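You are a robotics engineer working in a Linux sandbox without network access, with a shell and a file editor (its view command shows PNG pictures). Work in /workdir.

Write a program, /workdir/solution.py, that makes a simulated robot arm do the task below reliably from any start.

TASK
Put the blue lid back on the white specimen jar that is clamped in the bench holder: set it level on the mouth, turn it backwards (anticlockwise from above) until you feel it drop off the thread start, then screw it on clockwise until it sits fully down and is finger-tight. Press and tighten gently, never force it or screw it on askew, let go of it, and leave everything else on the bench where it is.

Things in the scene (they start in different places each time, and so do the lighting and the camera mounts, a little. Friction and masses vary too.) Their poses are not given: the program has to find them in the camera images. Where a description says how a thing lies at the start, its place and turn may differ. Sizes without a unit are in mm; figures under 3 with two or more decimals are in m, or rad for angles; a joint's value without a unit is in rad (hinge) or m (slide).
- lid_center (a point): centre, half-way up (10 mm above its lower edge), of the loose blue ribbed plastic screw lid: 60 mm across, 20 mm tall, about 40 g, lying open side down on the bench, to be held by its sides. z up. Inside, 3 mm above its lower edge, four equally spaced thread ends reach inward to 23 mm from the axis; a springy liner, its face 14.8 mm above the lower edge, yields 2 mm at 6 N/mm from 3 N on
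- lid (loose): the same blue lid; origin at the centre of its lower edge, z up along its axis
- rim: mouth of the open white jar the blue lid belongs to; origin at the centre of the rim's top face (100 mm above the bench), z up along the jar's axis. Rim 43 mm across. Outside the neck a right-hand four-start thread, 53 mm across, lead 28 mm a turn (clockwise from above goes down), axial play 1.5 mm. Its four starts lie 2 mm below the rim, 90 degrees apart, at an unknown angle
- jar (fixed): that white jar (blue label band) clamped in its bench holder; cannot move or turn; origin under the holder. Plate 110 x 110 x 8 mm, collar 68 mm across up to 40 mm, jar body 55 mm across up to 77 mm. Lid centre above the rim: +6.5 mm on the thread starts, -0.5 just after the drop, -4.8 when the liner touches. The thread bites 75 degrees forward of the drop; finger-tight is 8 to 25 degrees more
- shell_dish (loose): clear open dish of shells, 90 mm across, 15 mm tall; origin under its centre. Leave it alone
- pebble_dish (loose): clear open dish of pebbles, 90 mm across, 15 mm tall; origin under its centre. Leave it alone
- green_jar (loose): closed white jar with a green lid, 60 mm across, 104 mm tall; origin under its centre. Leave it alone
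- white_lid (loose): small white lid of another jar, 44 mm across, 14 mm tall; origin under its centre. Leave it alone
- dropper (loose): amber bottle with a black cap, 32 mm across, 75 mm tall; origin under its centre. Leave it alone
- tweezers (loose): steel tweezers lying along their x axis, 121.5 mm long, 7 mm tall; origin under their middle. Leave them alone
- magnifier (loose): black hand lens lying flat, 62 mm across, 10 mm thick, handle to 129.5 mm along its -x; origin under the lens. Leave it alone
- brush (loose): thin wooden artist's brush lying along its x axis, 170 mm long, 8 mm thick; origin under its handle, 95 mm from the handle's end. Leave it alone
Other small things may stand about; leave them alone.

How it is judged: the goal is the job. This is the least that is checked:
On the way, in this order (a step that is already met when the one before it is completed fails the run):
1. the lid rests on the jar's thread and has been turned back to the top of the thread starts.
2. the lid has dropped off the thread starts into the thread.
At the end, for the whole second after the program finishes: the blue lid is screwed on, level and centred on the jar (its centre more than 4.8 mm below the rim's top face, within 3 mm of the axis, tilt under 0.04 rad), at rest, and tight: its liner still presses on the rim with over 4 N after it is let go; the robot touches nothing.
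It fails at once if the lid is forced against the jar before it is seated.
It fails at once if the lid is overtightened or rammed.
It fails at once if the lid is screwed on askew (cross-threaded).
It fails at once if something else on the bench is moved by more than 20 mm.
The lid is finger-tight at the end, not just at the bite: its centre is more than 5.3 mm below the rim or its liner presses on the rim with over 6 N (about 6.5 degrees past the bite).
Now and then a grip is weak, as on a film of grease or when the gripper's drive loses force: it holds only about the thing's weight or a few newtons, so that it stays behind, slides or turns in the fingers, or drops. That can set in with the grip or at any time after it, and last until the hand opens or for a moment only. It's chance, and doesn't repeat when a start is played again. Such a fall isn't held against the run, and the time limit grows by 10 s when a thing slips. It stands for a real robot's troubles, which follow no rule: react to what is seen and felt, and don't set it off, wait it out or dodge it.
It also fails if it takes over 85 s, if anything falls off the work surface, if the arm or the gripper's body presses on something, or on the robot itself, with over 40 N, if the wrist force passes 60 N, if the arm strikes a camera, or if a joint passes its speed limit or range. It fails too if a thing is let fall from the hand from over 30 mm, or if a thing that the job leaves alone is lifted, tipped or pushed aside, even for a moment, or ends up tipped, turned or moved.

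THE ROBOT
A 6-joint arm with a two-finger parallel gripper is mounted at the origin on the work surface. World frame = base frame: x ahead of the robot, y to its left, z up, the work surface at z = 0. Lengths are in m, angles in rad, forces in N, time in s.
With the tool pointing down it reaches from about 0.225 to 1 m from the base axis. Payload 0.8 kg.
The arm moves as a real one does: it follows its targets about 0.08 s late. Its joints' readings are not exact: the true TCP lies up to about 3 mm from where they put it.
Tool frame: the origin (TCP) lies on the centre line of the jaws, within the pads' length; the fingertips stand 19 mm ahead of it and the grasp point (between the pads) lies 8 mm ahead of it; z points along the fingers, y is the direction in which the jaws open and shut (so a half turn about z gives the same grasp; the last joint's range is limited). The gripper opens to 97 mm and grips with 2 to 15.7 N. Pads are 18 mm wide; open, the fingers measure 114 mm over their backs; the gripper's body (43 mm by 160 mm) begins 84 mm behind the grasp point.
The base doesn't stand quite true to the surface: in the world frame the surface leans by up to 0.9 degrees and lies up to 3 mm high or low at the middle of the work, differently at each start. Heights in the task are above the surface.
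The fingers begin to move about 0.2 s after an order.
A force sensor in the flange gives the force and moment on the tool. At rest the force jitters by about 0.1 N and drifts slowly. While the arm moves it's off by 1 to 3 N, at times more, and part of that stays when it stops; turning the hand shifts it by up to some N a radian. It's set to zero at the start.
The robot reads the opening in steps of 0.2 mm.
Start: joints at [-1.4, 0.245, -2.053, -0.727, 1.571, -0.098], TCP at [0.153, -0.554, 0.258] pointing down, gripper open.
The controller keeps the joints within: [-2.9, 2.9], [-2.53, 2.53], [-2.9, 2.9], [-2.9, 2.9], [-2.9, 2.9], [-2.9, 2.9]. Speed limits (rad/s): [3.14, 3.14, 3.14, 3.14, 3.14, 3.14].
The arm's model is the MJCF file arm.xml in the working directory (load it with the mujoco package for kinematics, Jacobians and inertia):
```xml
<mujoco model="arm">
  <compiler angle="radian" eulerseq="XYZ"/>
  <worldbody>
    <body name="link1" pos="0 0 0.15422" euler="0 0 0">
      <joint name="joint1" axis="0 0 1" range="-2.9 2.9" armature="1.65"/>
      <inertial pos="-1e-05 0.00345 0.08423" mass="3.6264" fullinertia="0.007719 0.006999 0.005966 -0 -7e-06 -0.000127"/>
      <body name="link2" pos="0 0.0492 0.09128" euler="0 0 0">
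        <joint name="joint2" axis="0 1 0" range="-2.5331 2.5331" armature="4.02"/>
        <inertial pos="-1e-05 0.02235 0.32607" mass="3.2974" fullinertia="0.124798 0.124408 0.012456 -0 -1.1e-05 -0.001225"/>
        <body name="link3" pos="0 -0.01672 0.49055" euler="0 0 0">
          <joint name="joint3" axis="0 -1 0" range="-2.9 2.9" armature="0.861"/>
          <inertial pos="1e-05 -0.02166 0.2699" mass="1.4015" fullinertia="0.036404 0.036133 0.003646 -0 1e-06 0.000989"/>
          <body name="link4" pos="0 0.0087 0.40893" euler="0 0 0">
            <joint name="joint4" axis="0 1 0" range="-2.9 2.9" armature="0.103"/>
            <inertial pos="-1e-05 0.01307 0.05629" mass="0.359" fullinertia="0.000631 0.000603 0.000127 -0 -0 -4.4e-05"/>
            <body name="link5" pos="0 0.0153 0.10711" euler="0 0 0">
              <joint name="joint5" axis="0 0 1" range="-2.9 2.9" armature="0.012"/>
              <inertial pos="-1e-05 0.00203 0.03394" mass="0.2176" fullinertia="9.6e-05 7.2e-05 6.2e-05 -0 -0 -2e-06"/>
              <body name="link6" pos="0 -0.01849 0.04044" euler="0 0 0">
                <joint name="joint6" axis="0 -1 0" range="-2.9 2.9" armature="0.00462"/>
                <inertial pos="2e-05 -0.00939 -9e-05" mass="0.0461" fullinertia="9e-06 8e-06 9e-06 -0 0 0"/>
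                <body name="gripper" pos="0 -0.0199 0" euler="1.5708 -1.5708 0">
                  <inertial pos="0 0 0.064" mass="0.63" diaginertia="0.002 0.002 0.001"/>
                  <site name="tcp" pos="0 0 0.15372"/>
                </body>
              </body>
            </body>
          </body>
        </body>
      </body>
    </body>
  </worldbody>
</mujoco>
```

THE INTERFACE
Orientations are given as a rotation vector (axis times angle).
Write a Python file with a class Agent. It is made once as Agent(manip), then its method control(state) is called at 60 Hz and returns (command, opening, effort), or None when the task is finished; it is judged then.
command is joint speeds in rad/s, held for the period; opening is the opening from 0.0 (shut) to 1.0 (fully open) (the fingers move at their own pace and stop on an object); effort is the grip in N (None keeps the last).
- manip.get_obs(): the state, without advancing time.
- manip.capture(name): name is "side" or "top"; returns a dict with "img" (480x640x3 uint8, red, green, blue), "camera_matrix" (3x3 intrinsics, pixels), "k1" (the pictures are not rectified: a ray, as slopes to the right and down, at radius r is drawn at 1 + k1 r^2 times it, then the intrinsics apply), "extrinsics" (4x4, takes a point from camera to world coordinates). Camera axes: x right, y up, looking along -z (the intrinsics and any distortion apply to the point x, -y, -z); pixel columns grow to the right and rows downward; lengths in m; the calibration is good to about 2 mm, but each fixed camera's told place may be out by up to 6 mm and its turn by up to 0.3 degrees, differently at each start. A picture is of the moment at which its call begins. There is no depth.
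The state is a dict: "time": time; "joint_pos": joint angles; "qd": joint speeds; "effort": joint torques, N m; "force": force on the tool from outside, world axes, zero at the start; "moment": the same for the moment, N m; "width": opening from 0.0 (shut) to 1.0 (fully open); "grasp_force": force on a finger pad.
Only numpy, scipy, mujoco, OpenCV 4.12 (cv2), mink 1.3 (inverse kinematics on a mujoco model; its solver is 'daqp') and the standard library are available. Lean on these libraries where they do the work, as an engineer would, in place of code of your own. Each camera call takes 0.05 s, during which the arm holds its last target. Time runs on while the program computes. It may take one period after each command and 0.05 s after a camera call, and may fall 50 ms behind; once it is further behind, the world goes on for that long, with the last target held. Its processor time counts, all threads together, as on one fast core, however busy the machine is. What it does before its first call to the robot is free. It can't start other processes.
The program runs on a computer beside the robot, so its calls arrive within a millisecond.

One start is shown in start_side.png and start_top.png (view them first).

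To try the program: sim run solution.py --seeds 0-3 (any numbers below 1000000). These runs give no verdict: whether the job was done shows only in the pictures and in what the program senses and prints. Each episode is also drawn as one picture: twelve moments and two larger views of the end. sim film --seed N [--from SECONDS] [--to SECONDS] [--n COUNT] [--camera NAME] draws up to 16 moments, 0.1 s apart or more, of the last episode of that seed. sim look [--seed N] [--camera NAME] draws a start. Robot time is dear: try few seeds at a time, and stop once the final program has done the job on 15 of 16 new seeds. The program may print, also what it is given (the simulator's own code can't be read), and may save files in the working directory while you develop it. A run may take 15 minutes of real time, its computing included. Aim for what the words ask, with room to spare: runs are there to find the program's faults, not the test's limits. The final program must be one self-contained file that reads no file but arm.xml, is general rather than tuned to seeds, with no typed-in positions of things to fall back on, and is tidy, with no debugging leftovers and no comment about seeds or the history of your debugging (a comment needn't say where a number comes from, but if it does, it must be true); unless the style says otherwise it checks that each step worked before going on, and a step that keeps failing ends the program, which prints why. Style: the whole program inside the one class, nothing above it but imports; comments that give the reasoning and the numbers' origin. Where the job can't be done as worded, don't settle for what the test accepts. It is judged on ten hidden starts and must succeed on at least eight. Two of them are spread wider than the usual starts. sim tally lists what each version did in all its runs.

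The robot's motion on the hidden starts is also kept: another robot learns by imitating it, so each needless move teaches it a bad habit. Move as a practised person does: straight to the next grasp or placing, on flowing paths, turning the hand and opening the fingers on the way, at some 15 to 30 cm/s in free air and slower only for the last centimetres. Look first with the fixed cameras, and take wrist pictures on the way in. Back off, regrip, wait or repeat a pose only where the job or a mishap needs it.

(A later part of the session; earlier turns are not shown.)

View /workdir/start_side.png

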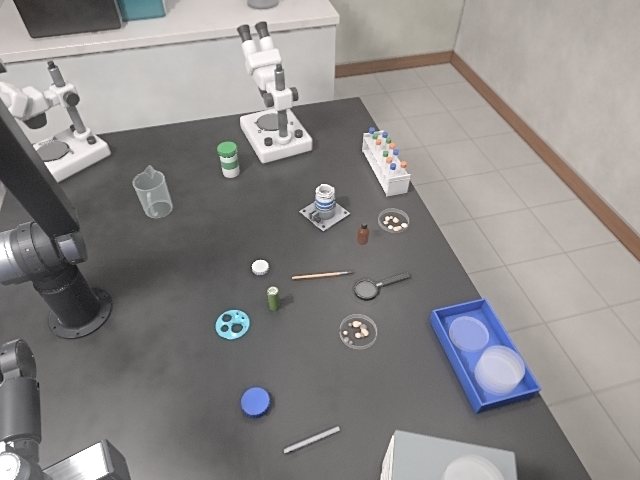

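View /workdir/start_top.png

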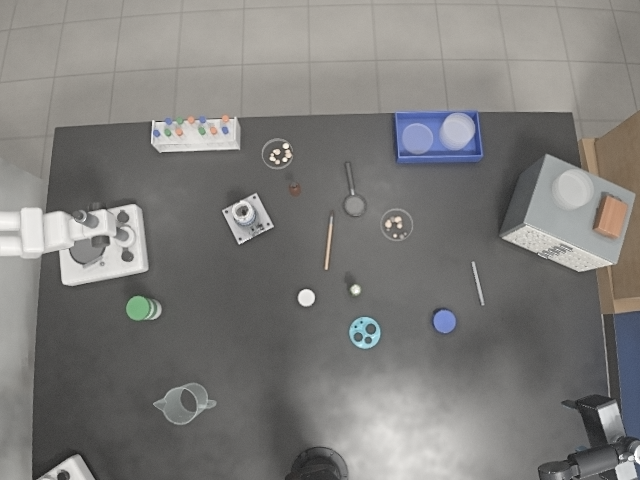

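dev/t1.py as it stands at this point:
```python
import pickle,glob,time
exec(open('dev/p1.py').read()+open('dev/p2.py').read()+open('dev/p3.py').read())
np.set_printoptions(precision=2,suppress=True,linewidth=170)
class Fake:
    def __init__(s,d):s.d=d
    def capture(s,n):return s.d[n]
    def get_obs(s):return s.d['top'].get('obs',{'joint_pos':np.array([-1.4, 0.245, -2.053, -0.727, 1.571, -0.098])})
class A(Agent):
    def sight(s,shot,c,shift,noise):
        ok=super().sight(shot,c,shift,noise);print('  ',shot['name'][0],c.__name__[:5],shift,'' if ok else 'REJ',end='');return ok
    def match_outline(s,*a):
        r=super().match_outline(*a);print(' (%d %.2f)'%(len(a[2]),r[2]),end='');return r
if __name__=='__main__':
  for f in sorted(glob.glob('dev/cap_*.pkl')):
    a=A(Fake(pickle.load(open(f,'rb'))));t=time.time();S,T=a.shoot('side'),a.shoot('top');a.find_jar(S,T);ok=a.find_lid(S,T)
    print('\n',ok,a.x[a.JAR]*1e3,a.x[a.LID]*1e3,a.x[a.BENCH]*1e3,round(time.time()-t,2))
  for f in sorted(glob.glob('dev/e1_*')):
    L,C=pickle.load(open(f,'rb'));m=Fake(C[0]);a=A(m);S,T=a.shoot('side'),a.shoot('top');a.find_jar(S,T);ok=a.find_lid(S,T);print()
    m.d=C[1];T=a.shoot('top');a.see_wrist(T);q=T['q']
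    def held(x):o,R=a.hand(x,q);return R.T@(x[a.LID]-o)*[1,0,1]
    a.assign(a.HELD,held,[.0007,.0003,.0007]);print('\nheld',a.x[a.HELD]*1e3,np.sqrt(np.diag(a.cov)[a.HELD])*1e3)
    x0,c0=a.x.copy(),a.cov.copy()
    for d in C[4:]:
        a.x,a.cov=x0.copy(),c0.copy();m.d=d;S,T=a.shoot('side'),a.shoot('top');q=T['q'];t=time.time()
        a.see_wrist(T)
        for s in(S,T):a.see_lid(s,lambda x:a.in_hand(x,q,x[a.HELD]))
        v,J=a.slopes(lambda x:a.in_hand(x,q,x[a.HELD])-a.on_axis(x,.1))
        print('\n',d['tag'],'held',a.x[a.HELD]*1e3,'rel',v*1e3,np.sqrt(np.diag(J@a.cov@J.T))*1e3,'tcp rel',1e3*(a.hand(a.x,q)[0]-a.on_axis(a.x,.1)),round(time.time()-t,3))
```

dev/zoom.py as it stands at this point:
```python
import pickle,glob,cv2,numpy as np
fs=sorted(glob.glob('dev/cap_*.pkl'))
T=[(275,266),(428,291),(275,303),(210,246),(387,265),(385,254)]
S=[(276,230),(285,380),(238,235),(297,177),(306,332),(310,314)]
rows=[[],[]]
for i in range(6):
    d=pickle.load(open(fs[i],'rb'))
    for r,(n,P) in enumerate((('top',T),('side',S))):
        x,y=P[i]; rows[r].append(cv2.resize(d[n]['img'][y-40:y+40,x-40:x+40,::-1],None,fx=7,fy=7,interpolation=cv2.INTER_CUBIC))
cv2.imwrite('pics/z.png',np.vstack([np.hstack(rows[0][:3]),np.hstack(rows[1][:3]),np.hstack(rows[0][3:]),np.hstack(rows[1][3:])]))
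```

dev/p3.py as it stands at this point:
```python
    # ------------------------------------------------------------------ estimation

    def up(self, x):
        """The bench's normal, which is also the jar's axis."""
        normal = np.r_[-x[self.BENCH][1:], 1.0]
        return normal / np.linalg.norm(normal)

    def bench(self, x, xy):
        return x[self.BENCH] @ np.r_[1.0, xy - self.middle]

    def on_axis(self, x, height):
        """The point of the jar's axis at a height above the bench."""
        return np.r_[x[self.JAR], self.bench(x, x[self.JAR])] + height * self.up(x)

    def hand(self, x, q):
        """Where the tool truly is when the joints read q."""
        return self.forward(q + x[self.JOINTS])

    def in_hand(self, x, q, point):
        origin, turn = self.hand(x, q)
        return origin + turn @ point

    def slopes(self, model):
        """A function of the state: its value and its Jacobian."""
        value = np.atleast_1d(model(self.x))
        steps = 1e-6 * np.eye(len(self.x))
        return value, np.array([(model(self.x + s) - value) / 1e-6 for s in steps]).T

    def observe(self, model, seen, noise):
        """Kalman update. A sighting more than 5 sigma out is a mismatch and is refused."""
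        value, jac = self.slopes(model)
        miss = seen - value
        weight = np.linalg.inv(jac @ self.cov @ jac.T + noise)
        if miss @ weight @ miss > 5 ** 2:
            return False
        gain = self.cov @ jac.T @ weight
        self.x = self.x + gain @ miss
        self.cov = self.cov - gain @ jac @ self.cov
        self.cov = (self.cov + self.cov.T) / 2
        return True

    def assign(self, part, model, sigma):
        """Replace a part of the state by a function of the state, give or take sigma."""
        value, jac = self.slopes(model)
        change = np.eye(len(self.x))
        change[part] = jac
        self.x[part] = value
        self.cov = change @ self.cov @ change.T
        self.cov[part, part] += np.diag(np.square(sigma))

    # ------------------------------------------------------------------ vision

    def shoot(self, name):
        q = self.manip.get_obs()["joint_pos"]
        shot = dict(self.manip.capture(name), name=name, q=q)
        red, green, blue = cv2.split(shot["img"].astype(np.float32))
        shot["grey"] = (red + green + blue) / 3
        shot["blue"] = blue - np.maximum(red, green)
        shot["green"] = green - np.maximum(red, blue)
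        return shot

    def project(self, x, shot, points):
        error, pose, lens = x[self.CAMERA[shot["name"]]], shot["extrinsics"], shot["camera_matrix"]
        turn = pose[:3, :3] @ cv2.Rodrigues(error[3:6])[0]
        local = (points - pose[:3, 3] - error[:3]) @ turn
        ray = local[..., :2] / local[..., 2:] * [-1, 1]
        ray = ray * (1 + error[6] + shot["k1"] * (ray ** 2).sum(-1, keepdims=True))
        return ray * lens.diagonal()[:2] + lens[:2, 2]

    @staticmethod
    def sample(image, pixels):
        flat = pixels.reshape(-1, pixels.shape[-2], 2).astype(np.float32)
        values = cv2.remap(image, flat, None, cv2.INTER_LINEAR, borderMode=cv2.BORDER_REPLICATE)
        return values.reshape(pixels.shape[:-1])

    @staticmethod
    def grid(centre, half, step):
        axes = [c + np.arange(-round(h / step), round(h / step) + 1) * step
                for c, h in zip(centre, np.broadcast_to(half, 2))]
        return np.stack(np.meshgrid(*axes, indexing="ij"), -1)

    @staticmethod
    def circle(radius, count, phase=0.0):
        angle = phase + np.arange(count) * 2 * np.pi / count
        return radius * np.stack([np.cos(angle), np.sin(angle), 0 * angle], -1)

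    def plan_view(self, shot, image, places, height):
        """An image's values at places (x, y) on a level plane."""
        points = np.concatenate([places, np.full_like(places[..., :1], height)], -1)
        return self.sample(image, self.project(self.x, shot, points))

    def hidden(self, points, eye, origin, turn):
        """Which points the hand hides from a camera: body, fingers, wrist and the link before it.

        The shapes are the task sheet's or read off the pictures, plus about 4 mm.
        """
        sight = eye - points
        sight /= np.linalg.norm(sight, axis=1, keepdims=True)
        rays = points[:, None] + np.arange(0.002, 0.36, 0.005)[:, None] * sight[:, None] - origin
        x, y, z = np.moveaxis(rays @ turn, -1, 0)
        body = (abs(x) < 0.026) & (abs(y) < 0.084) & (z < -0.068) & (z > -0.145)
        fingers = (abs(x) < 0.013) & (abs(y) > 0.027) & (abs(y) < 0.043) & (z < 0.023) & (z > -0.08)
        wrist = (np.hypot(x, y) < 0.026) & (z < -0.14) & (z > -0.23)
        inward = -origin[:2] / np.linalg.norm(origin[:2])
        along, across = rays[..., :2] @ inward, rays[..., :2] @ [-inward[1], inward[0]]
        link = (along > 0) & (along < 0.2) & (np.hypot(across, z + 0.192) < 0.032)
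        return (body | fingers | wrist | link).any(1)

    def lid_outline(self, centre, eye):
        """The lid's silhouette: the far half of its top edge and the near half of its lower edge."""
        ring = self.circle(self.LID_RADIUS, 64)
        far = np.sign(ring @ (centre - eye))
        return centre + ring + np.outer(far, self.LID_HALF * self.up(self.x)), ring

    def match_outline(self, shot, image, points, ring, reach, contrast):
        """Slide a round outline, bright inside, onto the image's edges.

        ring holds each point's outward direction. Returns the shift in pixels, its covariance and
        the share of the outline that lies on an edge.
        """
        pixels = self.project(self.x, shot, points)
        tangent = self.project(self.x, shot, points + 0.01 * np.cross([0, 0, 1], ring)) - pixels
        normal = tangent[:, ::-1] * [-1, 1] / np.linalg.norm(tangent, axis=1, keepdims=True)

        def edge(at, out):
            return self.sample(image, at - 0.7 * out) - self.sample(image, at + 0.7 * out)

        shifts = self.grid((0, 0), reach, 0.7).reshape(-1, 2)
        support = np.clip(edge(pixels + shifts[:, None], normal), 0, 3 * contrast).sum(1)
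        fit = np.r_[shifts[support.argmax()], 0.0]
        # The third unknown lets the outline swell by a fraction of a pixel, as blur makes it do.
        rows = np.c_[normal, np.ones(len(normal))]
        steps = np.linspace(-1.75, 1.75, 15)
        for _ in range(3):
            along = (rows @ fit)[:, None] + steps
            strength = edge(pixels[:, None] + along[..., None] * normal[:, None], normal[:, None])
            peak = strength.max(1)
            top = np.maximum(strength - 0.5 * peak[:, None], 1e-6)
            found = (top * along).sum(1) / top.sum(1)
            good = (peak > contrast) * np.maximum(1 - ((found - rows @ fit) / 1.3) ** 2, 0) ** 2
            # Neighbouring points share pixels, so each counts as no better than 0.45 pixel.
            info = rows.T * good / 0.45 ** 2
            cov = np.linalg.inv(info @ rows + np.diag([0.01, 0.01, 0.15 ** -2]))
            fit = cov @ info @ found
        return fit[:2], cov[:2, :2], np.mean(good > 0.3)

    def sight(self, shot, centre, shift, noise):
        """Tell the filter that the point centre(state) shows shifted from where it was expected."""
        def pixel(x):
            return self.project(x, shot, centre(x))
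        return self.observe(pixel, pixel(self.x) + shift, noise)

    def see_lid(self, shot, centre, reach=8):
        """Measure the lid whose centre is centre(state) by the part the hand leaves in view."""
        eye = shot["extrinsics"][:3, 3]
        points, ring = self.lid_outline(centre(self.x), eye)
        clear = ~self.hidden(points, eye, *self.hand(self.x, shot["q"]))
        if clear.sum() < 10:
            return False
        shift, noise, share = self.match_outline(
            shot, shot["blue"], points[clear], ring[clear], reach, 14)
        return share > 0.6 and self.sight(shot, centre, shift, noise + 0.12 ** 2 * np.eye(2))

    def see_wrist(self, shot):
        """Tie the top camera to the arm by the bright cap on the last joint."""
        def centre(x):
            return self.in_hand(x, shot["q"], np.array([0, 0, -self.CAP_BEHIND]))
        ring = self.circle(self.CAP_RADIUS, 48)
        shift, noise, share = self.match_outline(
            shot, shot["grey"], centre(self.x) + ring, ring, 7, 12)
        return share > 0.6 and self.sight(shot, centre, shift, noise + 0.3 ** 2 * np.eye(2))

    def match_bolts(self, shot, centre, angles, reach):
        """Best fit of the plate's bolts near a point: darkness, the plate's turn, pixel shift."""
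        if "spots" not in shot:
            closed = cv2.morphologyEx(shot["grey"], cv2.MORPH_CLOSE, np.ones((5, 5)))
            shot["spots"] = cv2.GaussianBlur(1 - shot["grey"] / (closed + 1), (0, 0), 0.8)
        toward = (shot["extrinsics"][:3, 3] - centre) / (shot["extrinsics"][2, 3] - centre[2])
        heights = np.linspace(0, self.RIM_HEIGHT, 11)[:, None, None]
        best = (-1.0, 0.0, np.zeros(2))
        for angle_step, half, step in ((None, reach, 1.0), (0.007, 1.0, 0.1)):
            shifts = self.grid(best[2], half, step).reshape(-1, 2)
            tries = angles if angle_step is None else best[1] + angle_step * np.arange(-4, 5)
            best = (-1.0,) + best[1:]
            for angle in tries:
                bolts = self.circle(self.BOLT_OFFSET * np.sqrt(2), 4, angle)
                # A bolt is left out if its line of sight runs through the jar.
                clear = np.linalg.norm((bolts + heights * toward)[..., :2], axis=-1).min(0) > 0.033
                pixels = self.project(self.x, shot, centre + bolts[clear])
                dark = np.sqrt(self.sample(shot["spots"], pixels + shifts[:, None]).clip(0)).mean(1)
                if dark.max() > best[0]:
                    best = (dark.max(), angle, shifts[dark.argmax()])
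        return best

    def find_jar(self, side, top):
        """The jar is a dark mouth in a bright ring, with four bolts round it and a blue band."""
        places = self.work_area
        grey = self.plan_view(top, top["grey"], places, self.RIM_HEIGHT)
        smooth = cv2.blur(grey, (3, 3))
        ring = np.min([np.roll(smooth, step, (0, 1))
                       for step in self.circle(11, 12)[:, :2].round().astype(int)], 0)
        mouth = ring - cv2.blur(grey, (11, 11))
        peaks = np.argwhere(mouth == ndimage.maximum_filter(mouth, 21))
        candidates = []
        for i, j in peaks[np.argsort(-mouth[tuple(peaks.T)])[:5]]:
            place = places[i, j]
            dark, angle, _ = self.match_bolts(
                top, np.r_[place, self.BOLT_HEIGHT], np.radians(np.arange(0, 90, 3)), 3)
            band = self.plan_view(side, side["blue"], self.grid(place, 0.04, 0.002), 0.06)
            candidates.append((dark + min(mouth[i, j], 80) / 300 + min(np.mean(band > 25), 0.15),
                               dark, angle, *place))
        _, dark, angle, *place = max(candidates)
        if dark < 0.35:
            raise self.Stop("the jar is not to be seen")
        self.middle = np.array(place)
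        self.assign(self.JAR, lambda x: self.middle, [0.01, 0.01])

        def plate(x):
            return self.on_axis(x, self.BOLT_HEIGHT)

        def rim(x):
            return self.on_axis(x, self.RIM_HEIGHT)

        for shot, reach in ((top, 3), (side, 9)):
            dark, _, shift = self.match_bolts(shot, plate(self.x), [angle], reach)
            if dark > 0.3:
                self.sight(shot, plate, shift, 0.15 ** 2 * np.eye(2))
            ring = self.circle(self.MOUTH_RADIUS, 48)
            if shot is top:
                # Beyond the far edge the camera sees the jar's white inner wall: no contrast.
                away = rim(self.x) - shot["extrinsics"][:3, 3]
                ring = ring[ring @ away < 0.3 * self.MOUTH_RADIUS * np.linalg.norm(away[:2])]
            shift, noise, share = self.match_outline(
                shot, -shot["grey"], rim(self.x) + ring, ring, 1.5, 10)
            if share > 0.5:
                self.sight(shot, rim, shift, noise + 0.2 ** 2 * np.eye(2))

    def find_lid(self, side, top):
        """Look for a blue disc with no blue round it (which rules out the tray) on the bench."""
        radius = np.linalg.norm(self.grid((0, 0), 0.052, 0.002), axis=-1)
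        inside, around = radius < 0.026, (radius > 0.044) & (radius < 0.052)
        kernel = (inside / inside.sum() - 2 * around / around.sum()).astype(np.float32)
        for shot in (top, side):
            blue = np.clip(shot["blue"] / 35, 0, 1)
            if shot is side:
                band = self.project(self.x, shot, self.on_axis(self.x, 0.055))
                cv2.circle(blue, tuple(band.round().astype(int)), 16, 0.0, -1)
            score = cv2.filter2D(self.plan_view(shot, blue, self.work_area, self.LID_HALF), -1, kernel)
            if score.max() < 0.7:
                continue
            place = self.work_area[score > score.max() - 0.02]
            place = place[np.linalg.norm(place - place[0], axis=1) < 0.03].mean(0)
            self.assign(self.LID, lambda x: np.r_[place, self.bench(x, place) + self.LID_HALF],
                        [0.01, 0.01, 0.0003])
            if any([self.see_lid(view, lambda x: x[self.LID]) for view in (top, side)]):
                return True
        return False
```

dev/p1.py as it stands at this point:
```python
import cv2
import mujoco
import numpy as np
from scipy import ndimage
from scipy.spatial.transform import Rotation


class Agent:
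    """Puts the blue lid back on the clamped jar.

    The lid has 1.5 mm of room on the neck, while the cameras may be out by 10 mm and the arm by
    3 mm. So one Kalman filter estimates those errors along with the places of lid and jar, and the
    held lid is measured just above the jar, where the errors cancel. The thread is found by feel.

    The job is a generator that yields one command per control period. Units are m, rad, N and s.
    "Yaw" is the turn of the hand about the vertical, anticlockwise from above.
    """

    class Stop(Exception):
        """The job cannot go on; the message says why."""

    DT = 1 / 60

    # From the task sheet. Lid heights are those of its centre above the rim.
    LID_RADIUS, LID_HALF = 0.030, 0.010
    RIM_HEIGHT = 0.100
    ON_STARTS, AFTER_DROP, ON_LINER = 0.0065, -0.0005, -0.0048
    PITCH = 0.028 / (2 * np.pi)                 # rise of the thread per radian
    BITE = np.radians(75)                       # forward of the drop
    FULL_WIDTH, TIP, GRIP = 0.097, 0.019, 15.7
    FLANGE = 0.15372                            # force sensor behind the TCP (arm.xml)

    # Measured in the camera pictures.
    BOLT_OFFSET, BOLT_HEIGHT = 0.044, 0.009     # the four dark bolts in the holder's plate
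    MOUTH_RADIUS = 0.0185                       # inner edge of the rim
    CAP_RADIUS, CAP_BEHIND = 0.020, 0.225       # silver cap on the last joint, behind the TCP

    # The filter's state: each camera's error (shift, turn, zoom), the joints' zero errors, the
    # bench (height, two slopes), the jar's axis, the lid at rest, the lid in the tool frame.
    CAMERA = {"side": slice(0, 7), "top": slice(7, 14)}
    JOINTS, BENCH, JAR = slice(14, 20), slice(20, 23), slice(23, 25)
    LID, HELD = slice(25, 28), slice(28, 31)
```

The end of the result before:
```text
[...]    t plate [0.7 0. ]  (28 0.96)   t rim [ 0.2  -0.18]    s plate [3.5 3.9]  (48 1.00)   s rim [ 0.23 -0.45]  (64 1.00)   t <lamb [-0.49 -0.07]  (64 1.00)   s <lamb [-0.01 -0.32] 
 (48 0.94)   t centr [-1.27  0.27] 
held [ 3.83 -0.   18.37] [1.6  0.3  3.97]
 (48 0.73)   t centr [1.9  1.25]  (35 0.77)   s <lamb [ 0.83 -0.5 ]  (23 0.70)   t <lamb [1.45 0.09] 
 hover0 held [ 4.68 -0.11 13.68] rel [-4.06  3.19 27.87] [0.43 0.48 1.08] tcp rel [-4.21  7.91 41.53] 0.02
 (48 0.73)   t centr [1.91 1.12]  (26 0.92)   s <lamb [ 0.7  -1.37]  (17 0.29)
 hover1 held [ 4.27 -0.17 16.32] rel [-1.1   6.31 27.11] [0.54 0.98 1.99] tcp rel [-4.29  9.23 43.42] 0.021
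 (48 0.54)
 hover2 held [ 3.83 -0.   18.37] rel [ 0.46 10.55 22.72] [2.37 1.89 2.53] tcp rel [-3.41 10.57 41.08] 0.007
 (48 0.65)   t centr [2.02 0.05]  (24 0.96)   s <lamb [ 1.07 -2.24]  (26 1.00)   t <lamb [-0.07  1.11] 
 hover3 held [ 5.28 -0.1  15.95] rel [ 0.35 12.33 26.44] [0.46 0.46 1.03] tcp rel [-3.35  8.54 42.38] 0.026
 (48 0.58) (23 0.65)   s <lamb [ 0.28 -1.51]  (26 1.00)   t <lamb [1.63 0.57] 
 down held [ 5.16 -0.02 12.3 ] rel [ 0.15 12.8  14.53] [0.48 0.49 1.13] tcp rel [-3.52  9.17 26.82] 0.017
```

```bash
cd /workdir; cat > dev/t2.py <<'E'
exec(open('dev/t1.py').read().split("class A(")[0])
tiles=[]
class A(Agent):
    def match_outline(s,shot,image,points,ring,*a):
        r=super().match_outline(shot,image,points,ring,*a)
        if np.linalg.norm(ring[0])<.0195:return r
        px=s.project(s.x,shot,points)+r[0];u=px.mean(0).round();o=[]
        for im in(shot['img'][...,::-1].copy(),cv2.cvtColor(np.clip(image*1.5+20 if image is shot['blue'] else image,0,255).astype('u1'),cv2.COLOR_GRAY2BGR)):
            im=cv2.resize(cv2.getRectSubPix(im,(45,45),tuple(map(float,u))),None,fx=6,fy=6,interpolation=cv2.INTER_NEAREST)
            for v in(px-u+22.5)*6-.5:cv2.circle(im,tuple(v.round().astype(int)),1,(0,0,255),-1)
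            o.append(im)
        tiles.append(np.vstack(o));return r
for f in sorted(glob.glob('dev/cap_*.pkl'))[8:10]:
    a=A(Fake(pickle.load(open(f,'rb'))));S,T=a.shoot('side'),a.shoot('top');a.find_jar(S,T);ok=a.find_lid(S,T)
for f in sorted(glob.glob('dev/e1_*')):
    L,C=pickle.load(open(f,'rb'));m=Fake(C[0]);a=A(m);S,T=a.shoot('side'),a.shoot('top');a.find_jar(S,T);ok=a.find_lid(S,T)
    m.d=C[1];T=a.shoot('top');a.see_wrist(T);q=T['q']
    def held(x):o,R=a.hand(x,q);return R.T@(x[a.LID]-o)*[1,0,1]
    a.assign(a.HELD,held,[.0007,.0003,.0007])
    for d in C[4:5]:
        m.d=d;S,T=a.shoot('side'),a.shoot('top');q=T['q'];a.see_wrist(T)
        for s in(S,T):a.see_lid(s,lambda x:a.in_hand(x,q,x[a.HELD]))
tiles+=[tiles[0]*0]*2
cv2.imwrite('pics/z.png',np.vstack([np.hstack(tiles[i:i+6]) for i in(0,6,12)]))
E
python dev/t2.py
```

View /workdir/pics/z.png

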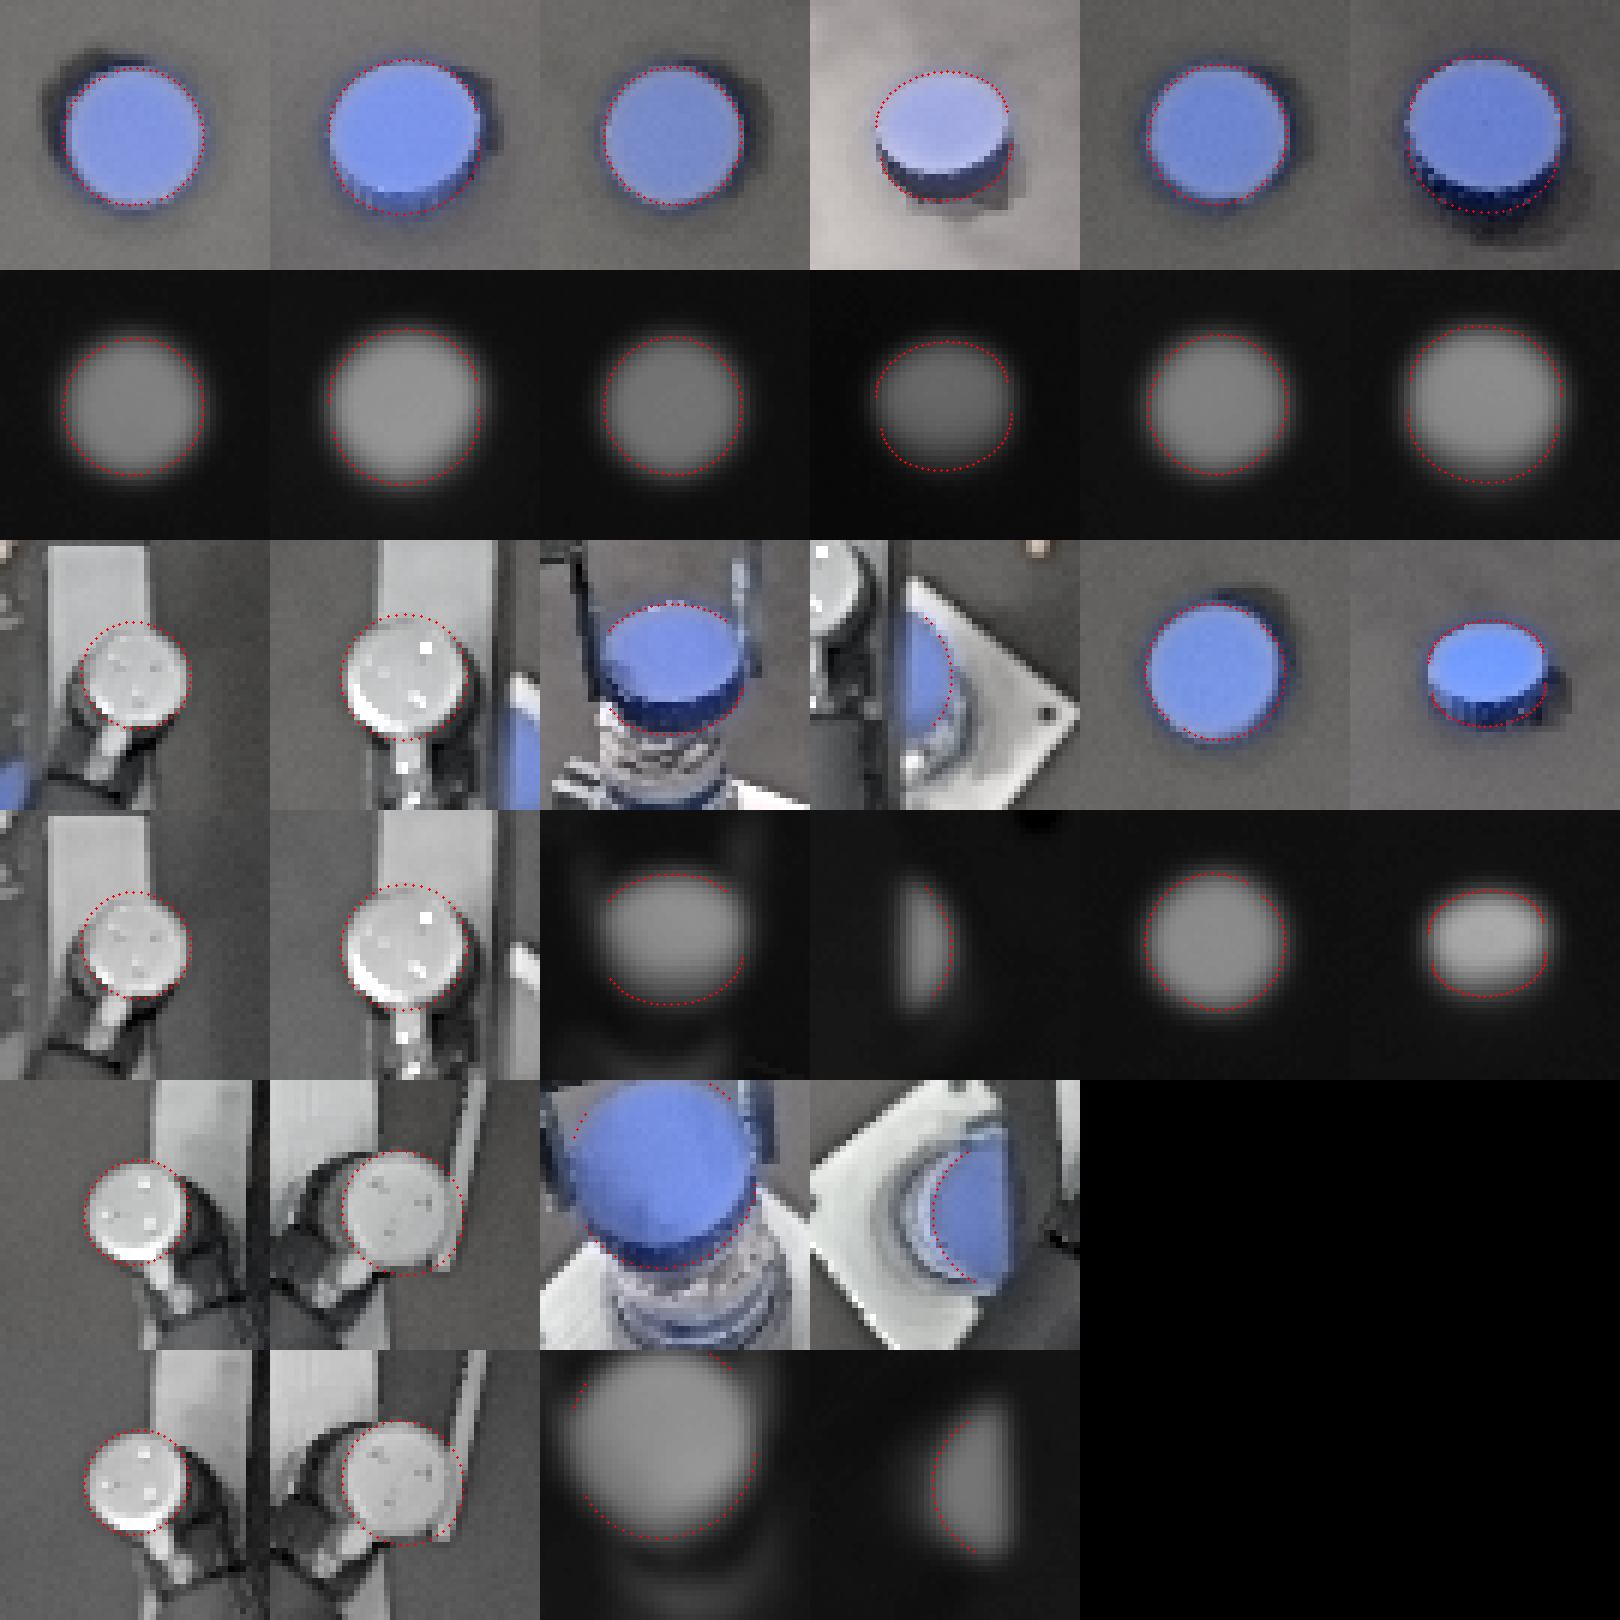

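```bash
cd /workdir; python - <<'E'
import re
p1=open('dev/p1.py').read();p3=open('dev/p3.py').read()
a=p3.index('    def lid_outline');b=p3.index('    def match_bolts')
p3=p3[:a]+'''    def lid_edges(self, centre, eye):
        """Points on the lid's top edge and the near half of its lower edge, as a camera sees it.

        Returns the points, their outward directions and their kind (FAR, NEAR or LOWER).
        """
        ring = self.circle(self.LID_RADIUS, 64)
        near = ring @ (eye - centre) > 0
        half = self.LID_HALF * self.up(self.x)
        points = centre + np.r_[ring + half, ring[near] - half]
        kind = np.r_[np.where(near, self.NEAR, self.FAR), np.full(near.sum(), self.LOWER)]
        return points, np.r_[ring, ring[near]], kind

    def outline(self, shot, points, ring):
        """Pixels of points on level circles (ring: their outward directions), and the normals."""
        pixels = self.project(self.x, shot, points)
        tangent = self.project(self.x, shot, points + 0.01 * np.cross([0, 0, 1], ring)) - pixels
        return pixels, tangent[:, ::-1] * [-1, 1] / np.linalg.norm(tangent, axis=1, keepdims=True)

    def match_outline(self, image, pixels, normal, sign, reach, contrast):
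        """Slide an outline onto the image's edges; sign is +1 where its inside is the brighter.

        Returns the shift in pixels, its covariance and the share of points that lie on an edge.
        """
        darker = 0.7 * normal * np.reshape(sign, (-1, 1))

        def edge(at, step):
            return self.sample(image, at - step) - self.sample(image, at + step)

        shifts = self.grid((0, 0), reach, 0.5).reshape(-1, 2)
        support = np.clip(edge(pixels + shifts[:, None], darker), 0, 4 * contrast).sum(1)
        fit = np.r_[shifts[support.argmax()], 0.0]
        # The third unknown lets the outline swell by a fraction of a pixel, as blur makes it do.
        rows = np.c_[normal, np.ones(len(normal))]
        for _ in range(3):
            along = (rows @ fit)[:, None] + np.linspace(-1.75, 1.75, 15)
            strength = edge(pixels[:, None] + along[..., None] * normal[:, None], darker[:, None])
            peak = strength.max(1)
            crest = np.maximum(strength - 0.5 * peak[:, None], 1e-6)
            found = (crest * along).sum(1) / crest.sum(1)
            near = np.maximum(1 - ((found - rows @ fit) / 1.3) ** 2, 0) ** 2
            good = near * np.clip(peak / contrast - 1, 0, 3) / 3
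            # Neighbouring points share pixels, so each counts as no better than 0.4 pixel.
            info = rows.T * good / 0.4 ** 2
            cov = np.linalg.inv(info @ rows + np.diag([0.01, 0.01, 0.15 ** -2]))
            fit = cov @ info @ found
        return fit[:2], cov[:2, :2], np.mean((near > 0.3) & (peak > contrast))

    def sight(self, shot, centre, shift, noise):
        """Tell the filter that the point centre(state) shows shifted from where it was expected."""
        def pixel(x):
            return self.project(x, shot, centre(x))
        return self.observe(pixel, pixel(self.x) + shift, noise)

    def see_lid(self, shot, centre):
        """Measure the lid whose centre is centre(state) by the part the hand leaves in view.

        The pictures' colour is blurred over some pixels, so it only finds the silhouette roughly;
        the sharp brightness edges then place the lid to a fraction of a pixel.
        """
        eye = shot["extrinsics"][:3, 3]
        points, ring, kind = self.lid_edges(centre(self.x), eye)
        clear = ~self.hidden(points, eye, *self.hand(self.x, shot["q"]))
        kind = kind[clear]
        outer = kind != self.NEAR
        if outer.sum() < 10:
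            return False
        pixels, normal = self.outline(shot, points[clear], ring[clear])
        rough, _, share = self.match_outline(shot["blue"], pixels[outer], normal[outer], 1, 7, 5)
        if share < 0.5:
            return False
        pixels = pixels + rough
        # The lid's wall is darker than its top and, where it shows at all, than what lies below.
        inside, outside = (self.sample(shot["grey"], pixels + d * normal) for d in (-2.5, 2.5))
        sign = np.select([kind == self.NEAR, kind == self.LOWER], [1, -1], np.sign(inside - outside))
        shift, noise, share = self.match_outline(shot["grey"], pixels, normal, sign, 1.5, 8)
        return share > 0.4 and self.sight(shot, centre, rough + shift, noise + 0.15 ** 2 * np.eye(2))

    def see_wrist(self, shot):
        """Tie the top camera to the arm by the bright cap on the last joint."""
        def cap(x):
            return self.in_hand(x, shot["q"], np.array([0, 0, -self.CAP_BEHIND]))
        pixels, normal = self.outline(shot, *self.arc(shot, cap(self.x), self.CAP_RADIUS, 1))
        shift, noise, share = self.match_outline(shot["grey"], pixels, normal, 1, 6, 12)
        return share > 0.6 and self.sight(shot, cap, shift, noise + 0.3 ** 2 * np.eye(2))

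    def arc(self, shot, centre, radius, side):
        """The two thirds of a level circle that lie far from a camera (side 1) or near it (-1)."""
        ring = self.circle(radius, 48)
        away = (centre - shot["extrinsics"][:3, 3])[:2]
        ring = ring[side * ring[:, :2] @ away > -0.5 * radius * np.linalg.norm(away)]
        return centre + ring, ring

'''+p3[b:]
a=p3.index('            ring = self.circle(self.MOUTH_RADIUS, 48)');b=p3.index('            if share > 0.5:\n                self.sight(shot, rim')
p3=p3[:a]+'''            # From above, the far edge of the mouth is white on white, so only the near one counts.
            ring = self.circle(self.MOUTH_RADIUS, 48)
            edge = (self.arc(shot, rim(self.x), self.MOUTH_RADIUS, -1) if shot is top
                    else (rim(self.x) + ring, ring))
            shift, noise, share = self.match_outline(
                shot["grey"], *self.outline(shot, *edge), -1, 1.5, 10)
'''+p3[b:]
p1=p1.replace("CAP_BEHIND = 0.020,","CAP_BEHIND = 0.019,").replace("    # The filter's state","    FAR, NEAR, LOWER = range(3)                 # kinds of point on the lid's edges\n\n    # The filter's state")
open('dev/p1.py','w').write(p1);open('dev/p3.py','w').write(p3)
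t=open('dev/t1.py').read().replace("len(a[2])","len(a[1])");open('dev/t1.py','w').write(t)
E
python dev/t1.py
```

```text
   t plate [ 0.4 -0.7]  (32 1.00)   t rim [0.25 0.34]    s plate [-2.4  0.2]  (48 1.00)   s rim [-0.19  0.09]  (64 1.00) (96 0.67)   t <lamb [-0.36  0.39]  (64 1.00) (96 0.79)   s <lamb [0.31 0.7 ] 
 True [536.    88.28] [ 649.44 -204.41    8.64] [-0.15  4.26  5.63] 0.31
   t plate [0.7 0. ]  (32 0.94)   t rim [ 0.05 -0.14]    s plate [3.5 3.9]  (48 1.00)   s rim [ 0.28 -0.32]  (64 1.00) (96 0.72)   t <lamb [0.19 0.37]  (64 1.00) (96 0.83)   s <lamb [ 0.29 -0.02] 
 True [ 461.09 -308.53] [625.02 328.57   6.61] [-1.17 -4.21 -2.41] 0.34
   t plate [-0.2  0. ]  (32 1.00)   t rim [0.08 0.3 ]    s plate [ 0.9 -1.4]  (48 1.00)   s rim [0.1  0.35]  (64 1.00) (96 0.68)   t <lamb [-0.32  0.35]  (64 1.00) (96 0.92)   s <lamb [0.01 0.2 ] 
 True [438.79  87.88] [ 621.19 -181.35    9.23] [-0.22  3.34  4.3 ] 0.25
   t plate [-1.2 -1.3]  (32 0.91)   t rim [-0.27  0.08]    s plate [-1.2  0.7]  (48 0.92)   s rim [0.18 0.29]  (64 1.00) (96 0.67)   t <lamb [-0.25  0.41]  (64 1.00) (96 0.80)   s <lamb [1.24 0.64] 
 True [592.09 297.09] [514.24 -82.95   8.29] [-0.65  0.84  2.55] 0.25
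   t plate [ 0.8 -0.3]  (32 0.88)   t rim [0.55 0.03]    s plate [-0.1 -0.2]  (48 1.00)   s rim [-0.09  0.37]  (64 1.00) (96 0.70)   t <lamb [0.93 0.36]  (64 1.00) (96 0.95)   s <lamb [-1.13 -0.75] 
 True [ 529.37 -207.1 ] [513.44 275.33  15.15] [-0.52  2.2  11.77] 0.25
   t plate [ 0.7 -1.2]  (32 0.94)   t rim [0.06 0.78]    s plate [1.  0.5]  (48 1.00)   s rim [-0.41 -0.25]  (64 1.00) (96 0.67)   t <lamb [ 0.21 -0.13]  (64 1.00) (96 0.96)   s <lamb [0.68 0.07] 
 True [ 551.64 -179.94] [417.68  75.02   7.81] [ 0.11 12.52 -2.47] 0.25
   t plate [-0.9 -1.1]  (32 1.00)   t rim [ 0.4  -0.29]    s plate [ 2.  -3.3]  (48 1.00)   s rim [-0.28  0.58]  (64 1.00) (96 0.67)   t <lamb [-0.1   0.37]  (64 1.00) (96 0.84)   s <lamb [-0.34 -0.25] 
 True [491.78 159.74] [539.92 -85.86   8.57] [ 0.38 -0.04  7.58] 0.25
   t plate [-0.2 -0.3]  (32 0.94)   t rim [0.24 0.41]    s plate [-1.8 -1.6]  (48 1.00)   s rim [0.25 0.67]  (64 1.00) (96 0.76)   t <lamb [0.86 0.34]  (64 1.00) (96 0.85)   s <lamb [-0.06 -0.11] 
 True [ 630.94 -121.18] [470.05 305.18  12.58] [-0.86  3.39  9.23] 0.25
   t plate [-1.   0.5]  (32 1.00)   t rim [ 0.31 -0.07]    s plate [-0.5  0.3]  (48 0.83)   s rim [0.31 0.61]  (64 1.00) (96 0.67)   t <lamb [-0.29  0.13]  (64 1.00) (96 0.74)   s <lamb [-0.16 -0.79] 
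 True [430.37 177.07] [ 484.63 -174.76    6.89] [-1.24 -2.42  5.02] 0.25
   t plate [ 1.7 -0.8]  (32 1.00)   t rim [-0.15 -0.55]    s plate [-4.2  1.2]  (48 1.00)   s rim [-0.37 -0.19]  (64 1.00) (96 0.67)   t <lamb [0.3  0.24]  (64 1.00) (96 0.97)   s <lamb [-0.64 -0.26] 
 True [ 577.72 -108.94] [468.5   86.89  10.59] [ 0.5  -5.16 -2.63] 0.25
   t plate [ 0.  -0.6]  (32 1.00)   t rim [ 0.19 -0.23]    s plate [-2.1 -2.5]  (48 1.00)   s rim [-0.48  0.51]  (64 1.00) (96 0.67)   t <lamb [-0.46  0.11]  (64 1.00) (96 0.76)   s <lamb [-0.04  0.58] 
 True [581.5  102.54] [ 528.8  -162.82    8.27] [0.48 2.07 7.92] 0.25
   t plate [-1.2 -0.2]  (32 0.97)   t rim [0.08 0.17]    s plate [ 2.6 -0.6]  (48 0.92)   s rim [-0.32  0.49]  (64 1.00) (96 0.67)   t <lamb [-0.22 -0.02]  (64 1.00) (96 0.69)   s <lamb [ 0.31 -0.2 ] 
 True [377.37 265.77] [ 451.11 -236.4     7.86] [-0.72  5.68  3.71] 0.25
   t plate [ 0.4 -0.7]  (32 1.00)   t rim [0.25 0.34]    s plate [-2.4  0.2]  (48 1.00)   s rim [-0.19  0.09]  (64 1.00) (96 0.67)   t <lamb [-0.36  0.39]  (64 1.00) (96 0.79)   s <lamb [0.31 0.7 ] 
 (32 0.69)   t cap [ 1.19 -1.46] 
held [-0.32  0.   19.02] [1.28 0.3  3.  ]
 (32 0.78)   t cap [-1.08 -0.88]  (50 1.00) (75 0.91)   s <lamb [ 0.02 -0.34]  (16 1.00) (30 0.47)   t <lamb [ 0.06 -0.55] 
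 hover0 held [ 0.16 -0.05 17.96] rel [ 7.87  1.73 23.36] [0.52 0.77 0.92] tcp rel [ 7.74  1.88 41.32] 0.035
 (32 0.69)   t cap [-1.11 -1.03]  (32 1.00) (50 0.94)   s <lamb [ 0.08 -0.38] 
 hover1 held [ 0.22 -0.03 17.92] rel [ 7.87  1.82 23.35] [0.63 1.   1.02] tcp rel [ 7.63  1.95 41.27] 0.025
 (32 0.97)   t cap [-0.85 -0.96]  (32 1.00) (54 0.94)   s <lamb [ 0.22 -0.7 ] 
 hover2 held [ 0.68 -0.05 17.37] rel [ 7.83  2.01 23.57] [0.61 0.94 0.99] tcp rel [ 7.11  1.95 40.94] 0.025
 (32 1.00)   t cap [-1.03 -0.92]  (37 1.00) (58 0.84)   s <lamb [-0.08 -0.73]  (11 1.00) (20 0.45)   t <lamb [-0.82 -2.06] 
 hover3 held [ 2.55 -0.06 19.02] rel [ 8.42  5.16 22.11] [0.57 0.78 0.91] tcp rel [ 6.61  3.28 41.12] 0.034
 (32 1.00)   t cap [-0.99 -0.89]  (37 1.00) (58 0.91)   s <lamb [ 0.38 -0.89]  (11 1.00) (20 0.45)   t <lamb [-0.62 -1.42] 
 down held [ 2.39 -0.01 18.67] rel [9.84 4.94 9.35] [0.57 0.77 0.91] tcp rel [ 8.06  3.2  28.01] 0.033
   t plate [0.7 0. ]  (32 0.94)   t rim [ 0.05 -0.14]    s plate [3.5 3.9]  (48 1.00)   s rim [ 0.28 -0.32]  (64 1.00) (96 0.72)   t <lamb [0.19 0.37]  (64 1.00) (96 0.83)   s <lamb [ 0.29 -0.02] 
 (32 1.00)   t cap [-1.37  0.27] 
held [ 5.03 -0.   19.53] [1.63 0.3  3.95]
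 (32 0.84)   t cap [-0.14  0.68]  (39 1.00) (66 0.88)   s <lamb [0.38 0.31]  (23 1.00) (46 0.61)   t <lamb [ 1.14 -0.06] 
 hover0 held [ 6.84 -0.03 14.87] rel [-3.84  3.06 24.51] [0.43 0.48 1.07] tcp rel [-3.91  9.92 39.37] 0.039
 (32 0.75)   t cap [-0.51  0.49]  (28 1.00) (49 0.90)   s <lamb [0.22 0.53]  (17 1.00) (32 0.50)   t <lamb [ 1.23 -0.43] 
 hover1 held [ 6.69  0.12 14.35] rel [ 0.18  4.77 23.81] [0.47 0.49 1.1 ] tcp rel [-4.48  9.6  38.15] 0.037
 (32 0.78)   t cap [-0.71  0.67] 
 hover2 held [ 5.23  0.   19.63] rel [ 0.99 11.17 21.2 ] [1.98 1.15 2.38] tcp rel [-4.27 11.19 40.82] 0.018
 (32 0.81)   t cap [-0.26  1.43]  (23 1.00) (42 0.74)   s <lamb [ 0.7  -0.12]  (26 1.00) (44 0.52)   t <lamb [ 2.07 -0.99] 
 hover3 held [ 5.82  0.24 11.61] rel [-0.17 11.33 26.16] [0.49 0.52 1.15] tcp rel [-4.5   7.44 37.77] 0.041
 (32 0.84)   t cap [-0.23  1.41]  (23 1.00) (42 0.81)   s <lamb [ 1.09 -0.22]  (27 1.00) (46 0.43)   t <lamb [ 2.55 -0.84] REJ
 down held [ 6.11  0.09 18.82] rel [ 0.41 13.41  7.81] [0.56 0.84 1.77] tcp rel [-4.07  9.23 26.62] 0.043
```

```bash
cd /workdir; cat > dev/t2.py <<'E'
exec(open('dev/t1.py').read().split("class A(")[0])
tiles=[]
class A(Agent):
    def outline(s,shot,p,ring): s.cur=shot;s.rad=np.linalg.norm(ring[0]);return super().outline(shot,p,ring)
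    def match_outline(s,image,px,*a):
        r=super().match_outline(image,px,*a);shot=s.cur
        if s.rad<.0186 or image is shot['blue']:return r
        px=px+r[0];u=((px.max(0)+px.min(0))/2).round();o=[]
        for k,im in enumerate((shot['img'][...,::-1].copy(),cv2.cvtColor(image.astype('u1'),cv2.COLOR_GRAY2BGR))):
            im=cv2.resize(cv2.getRectSubPix(im,(37,37),tuple(map(float,u))),None,fx=8,fy=8,interpolation=cv2.INTER_NEAREST)
            for v in(px-u+18.5)*8-.5:
                if k:cv2.circle(im,tuple(v.round().astype(int)),1,(0,0,255),-1)
            o.append(im)
        tiles.append(np.vstack(o));return r
if __name__=='__main__':
  for f in sorted(glob.glob('dev/e1_*')):
    L,C=pickle.load(open(f,'rb'));m=Fake(C[0]);a=A(m);S,T=a.shoot('side'),a.shoot('top');a.find_jar(S,T);ok=a.find_lid(S,T)
    m.d=C[1];T=a.shoot('top');a.see_wrist(T);q=T['q']
    def held(x):o,R=a.hand(x,q);return R.T@(x[a.LID]-o)*[1,0,1]
    a.assign(a.HELD,held,[.0007,.0003,.0007]);x0,c0=a.x.copy(),a.cov.copy()
    for d in (C[4],C[7]):
        a.x,a.cov=x0.copy(),c0.copy()
        m.d=d;S,T=a.shoot('side'),a.shoot('top');q=T['q'];a.see_wrist(T)
        for s in(S,T):a.see_lid(s,lambda x:a.in_hand(x,q,x[a.HELD]))
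  cv2.imwrite('pics/z.png',np.vstack([np.hstack(tiles[i:i+6]) for i in(0,6,12)]))
E
python dev/t2.py
```

View /workdir/pics/z.png

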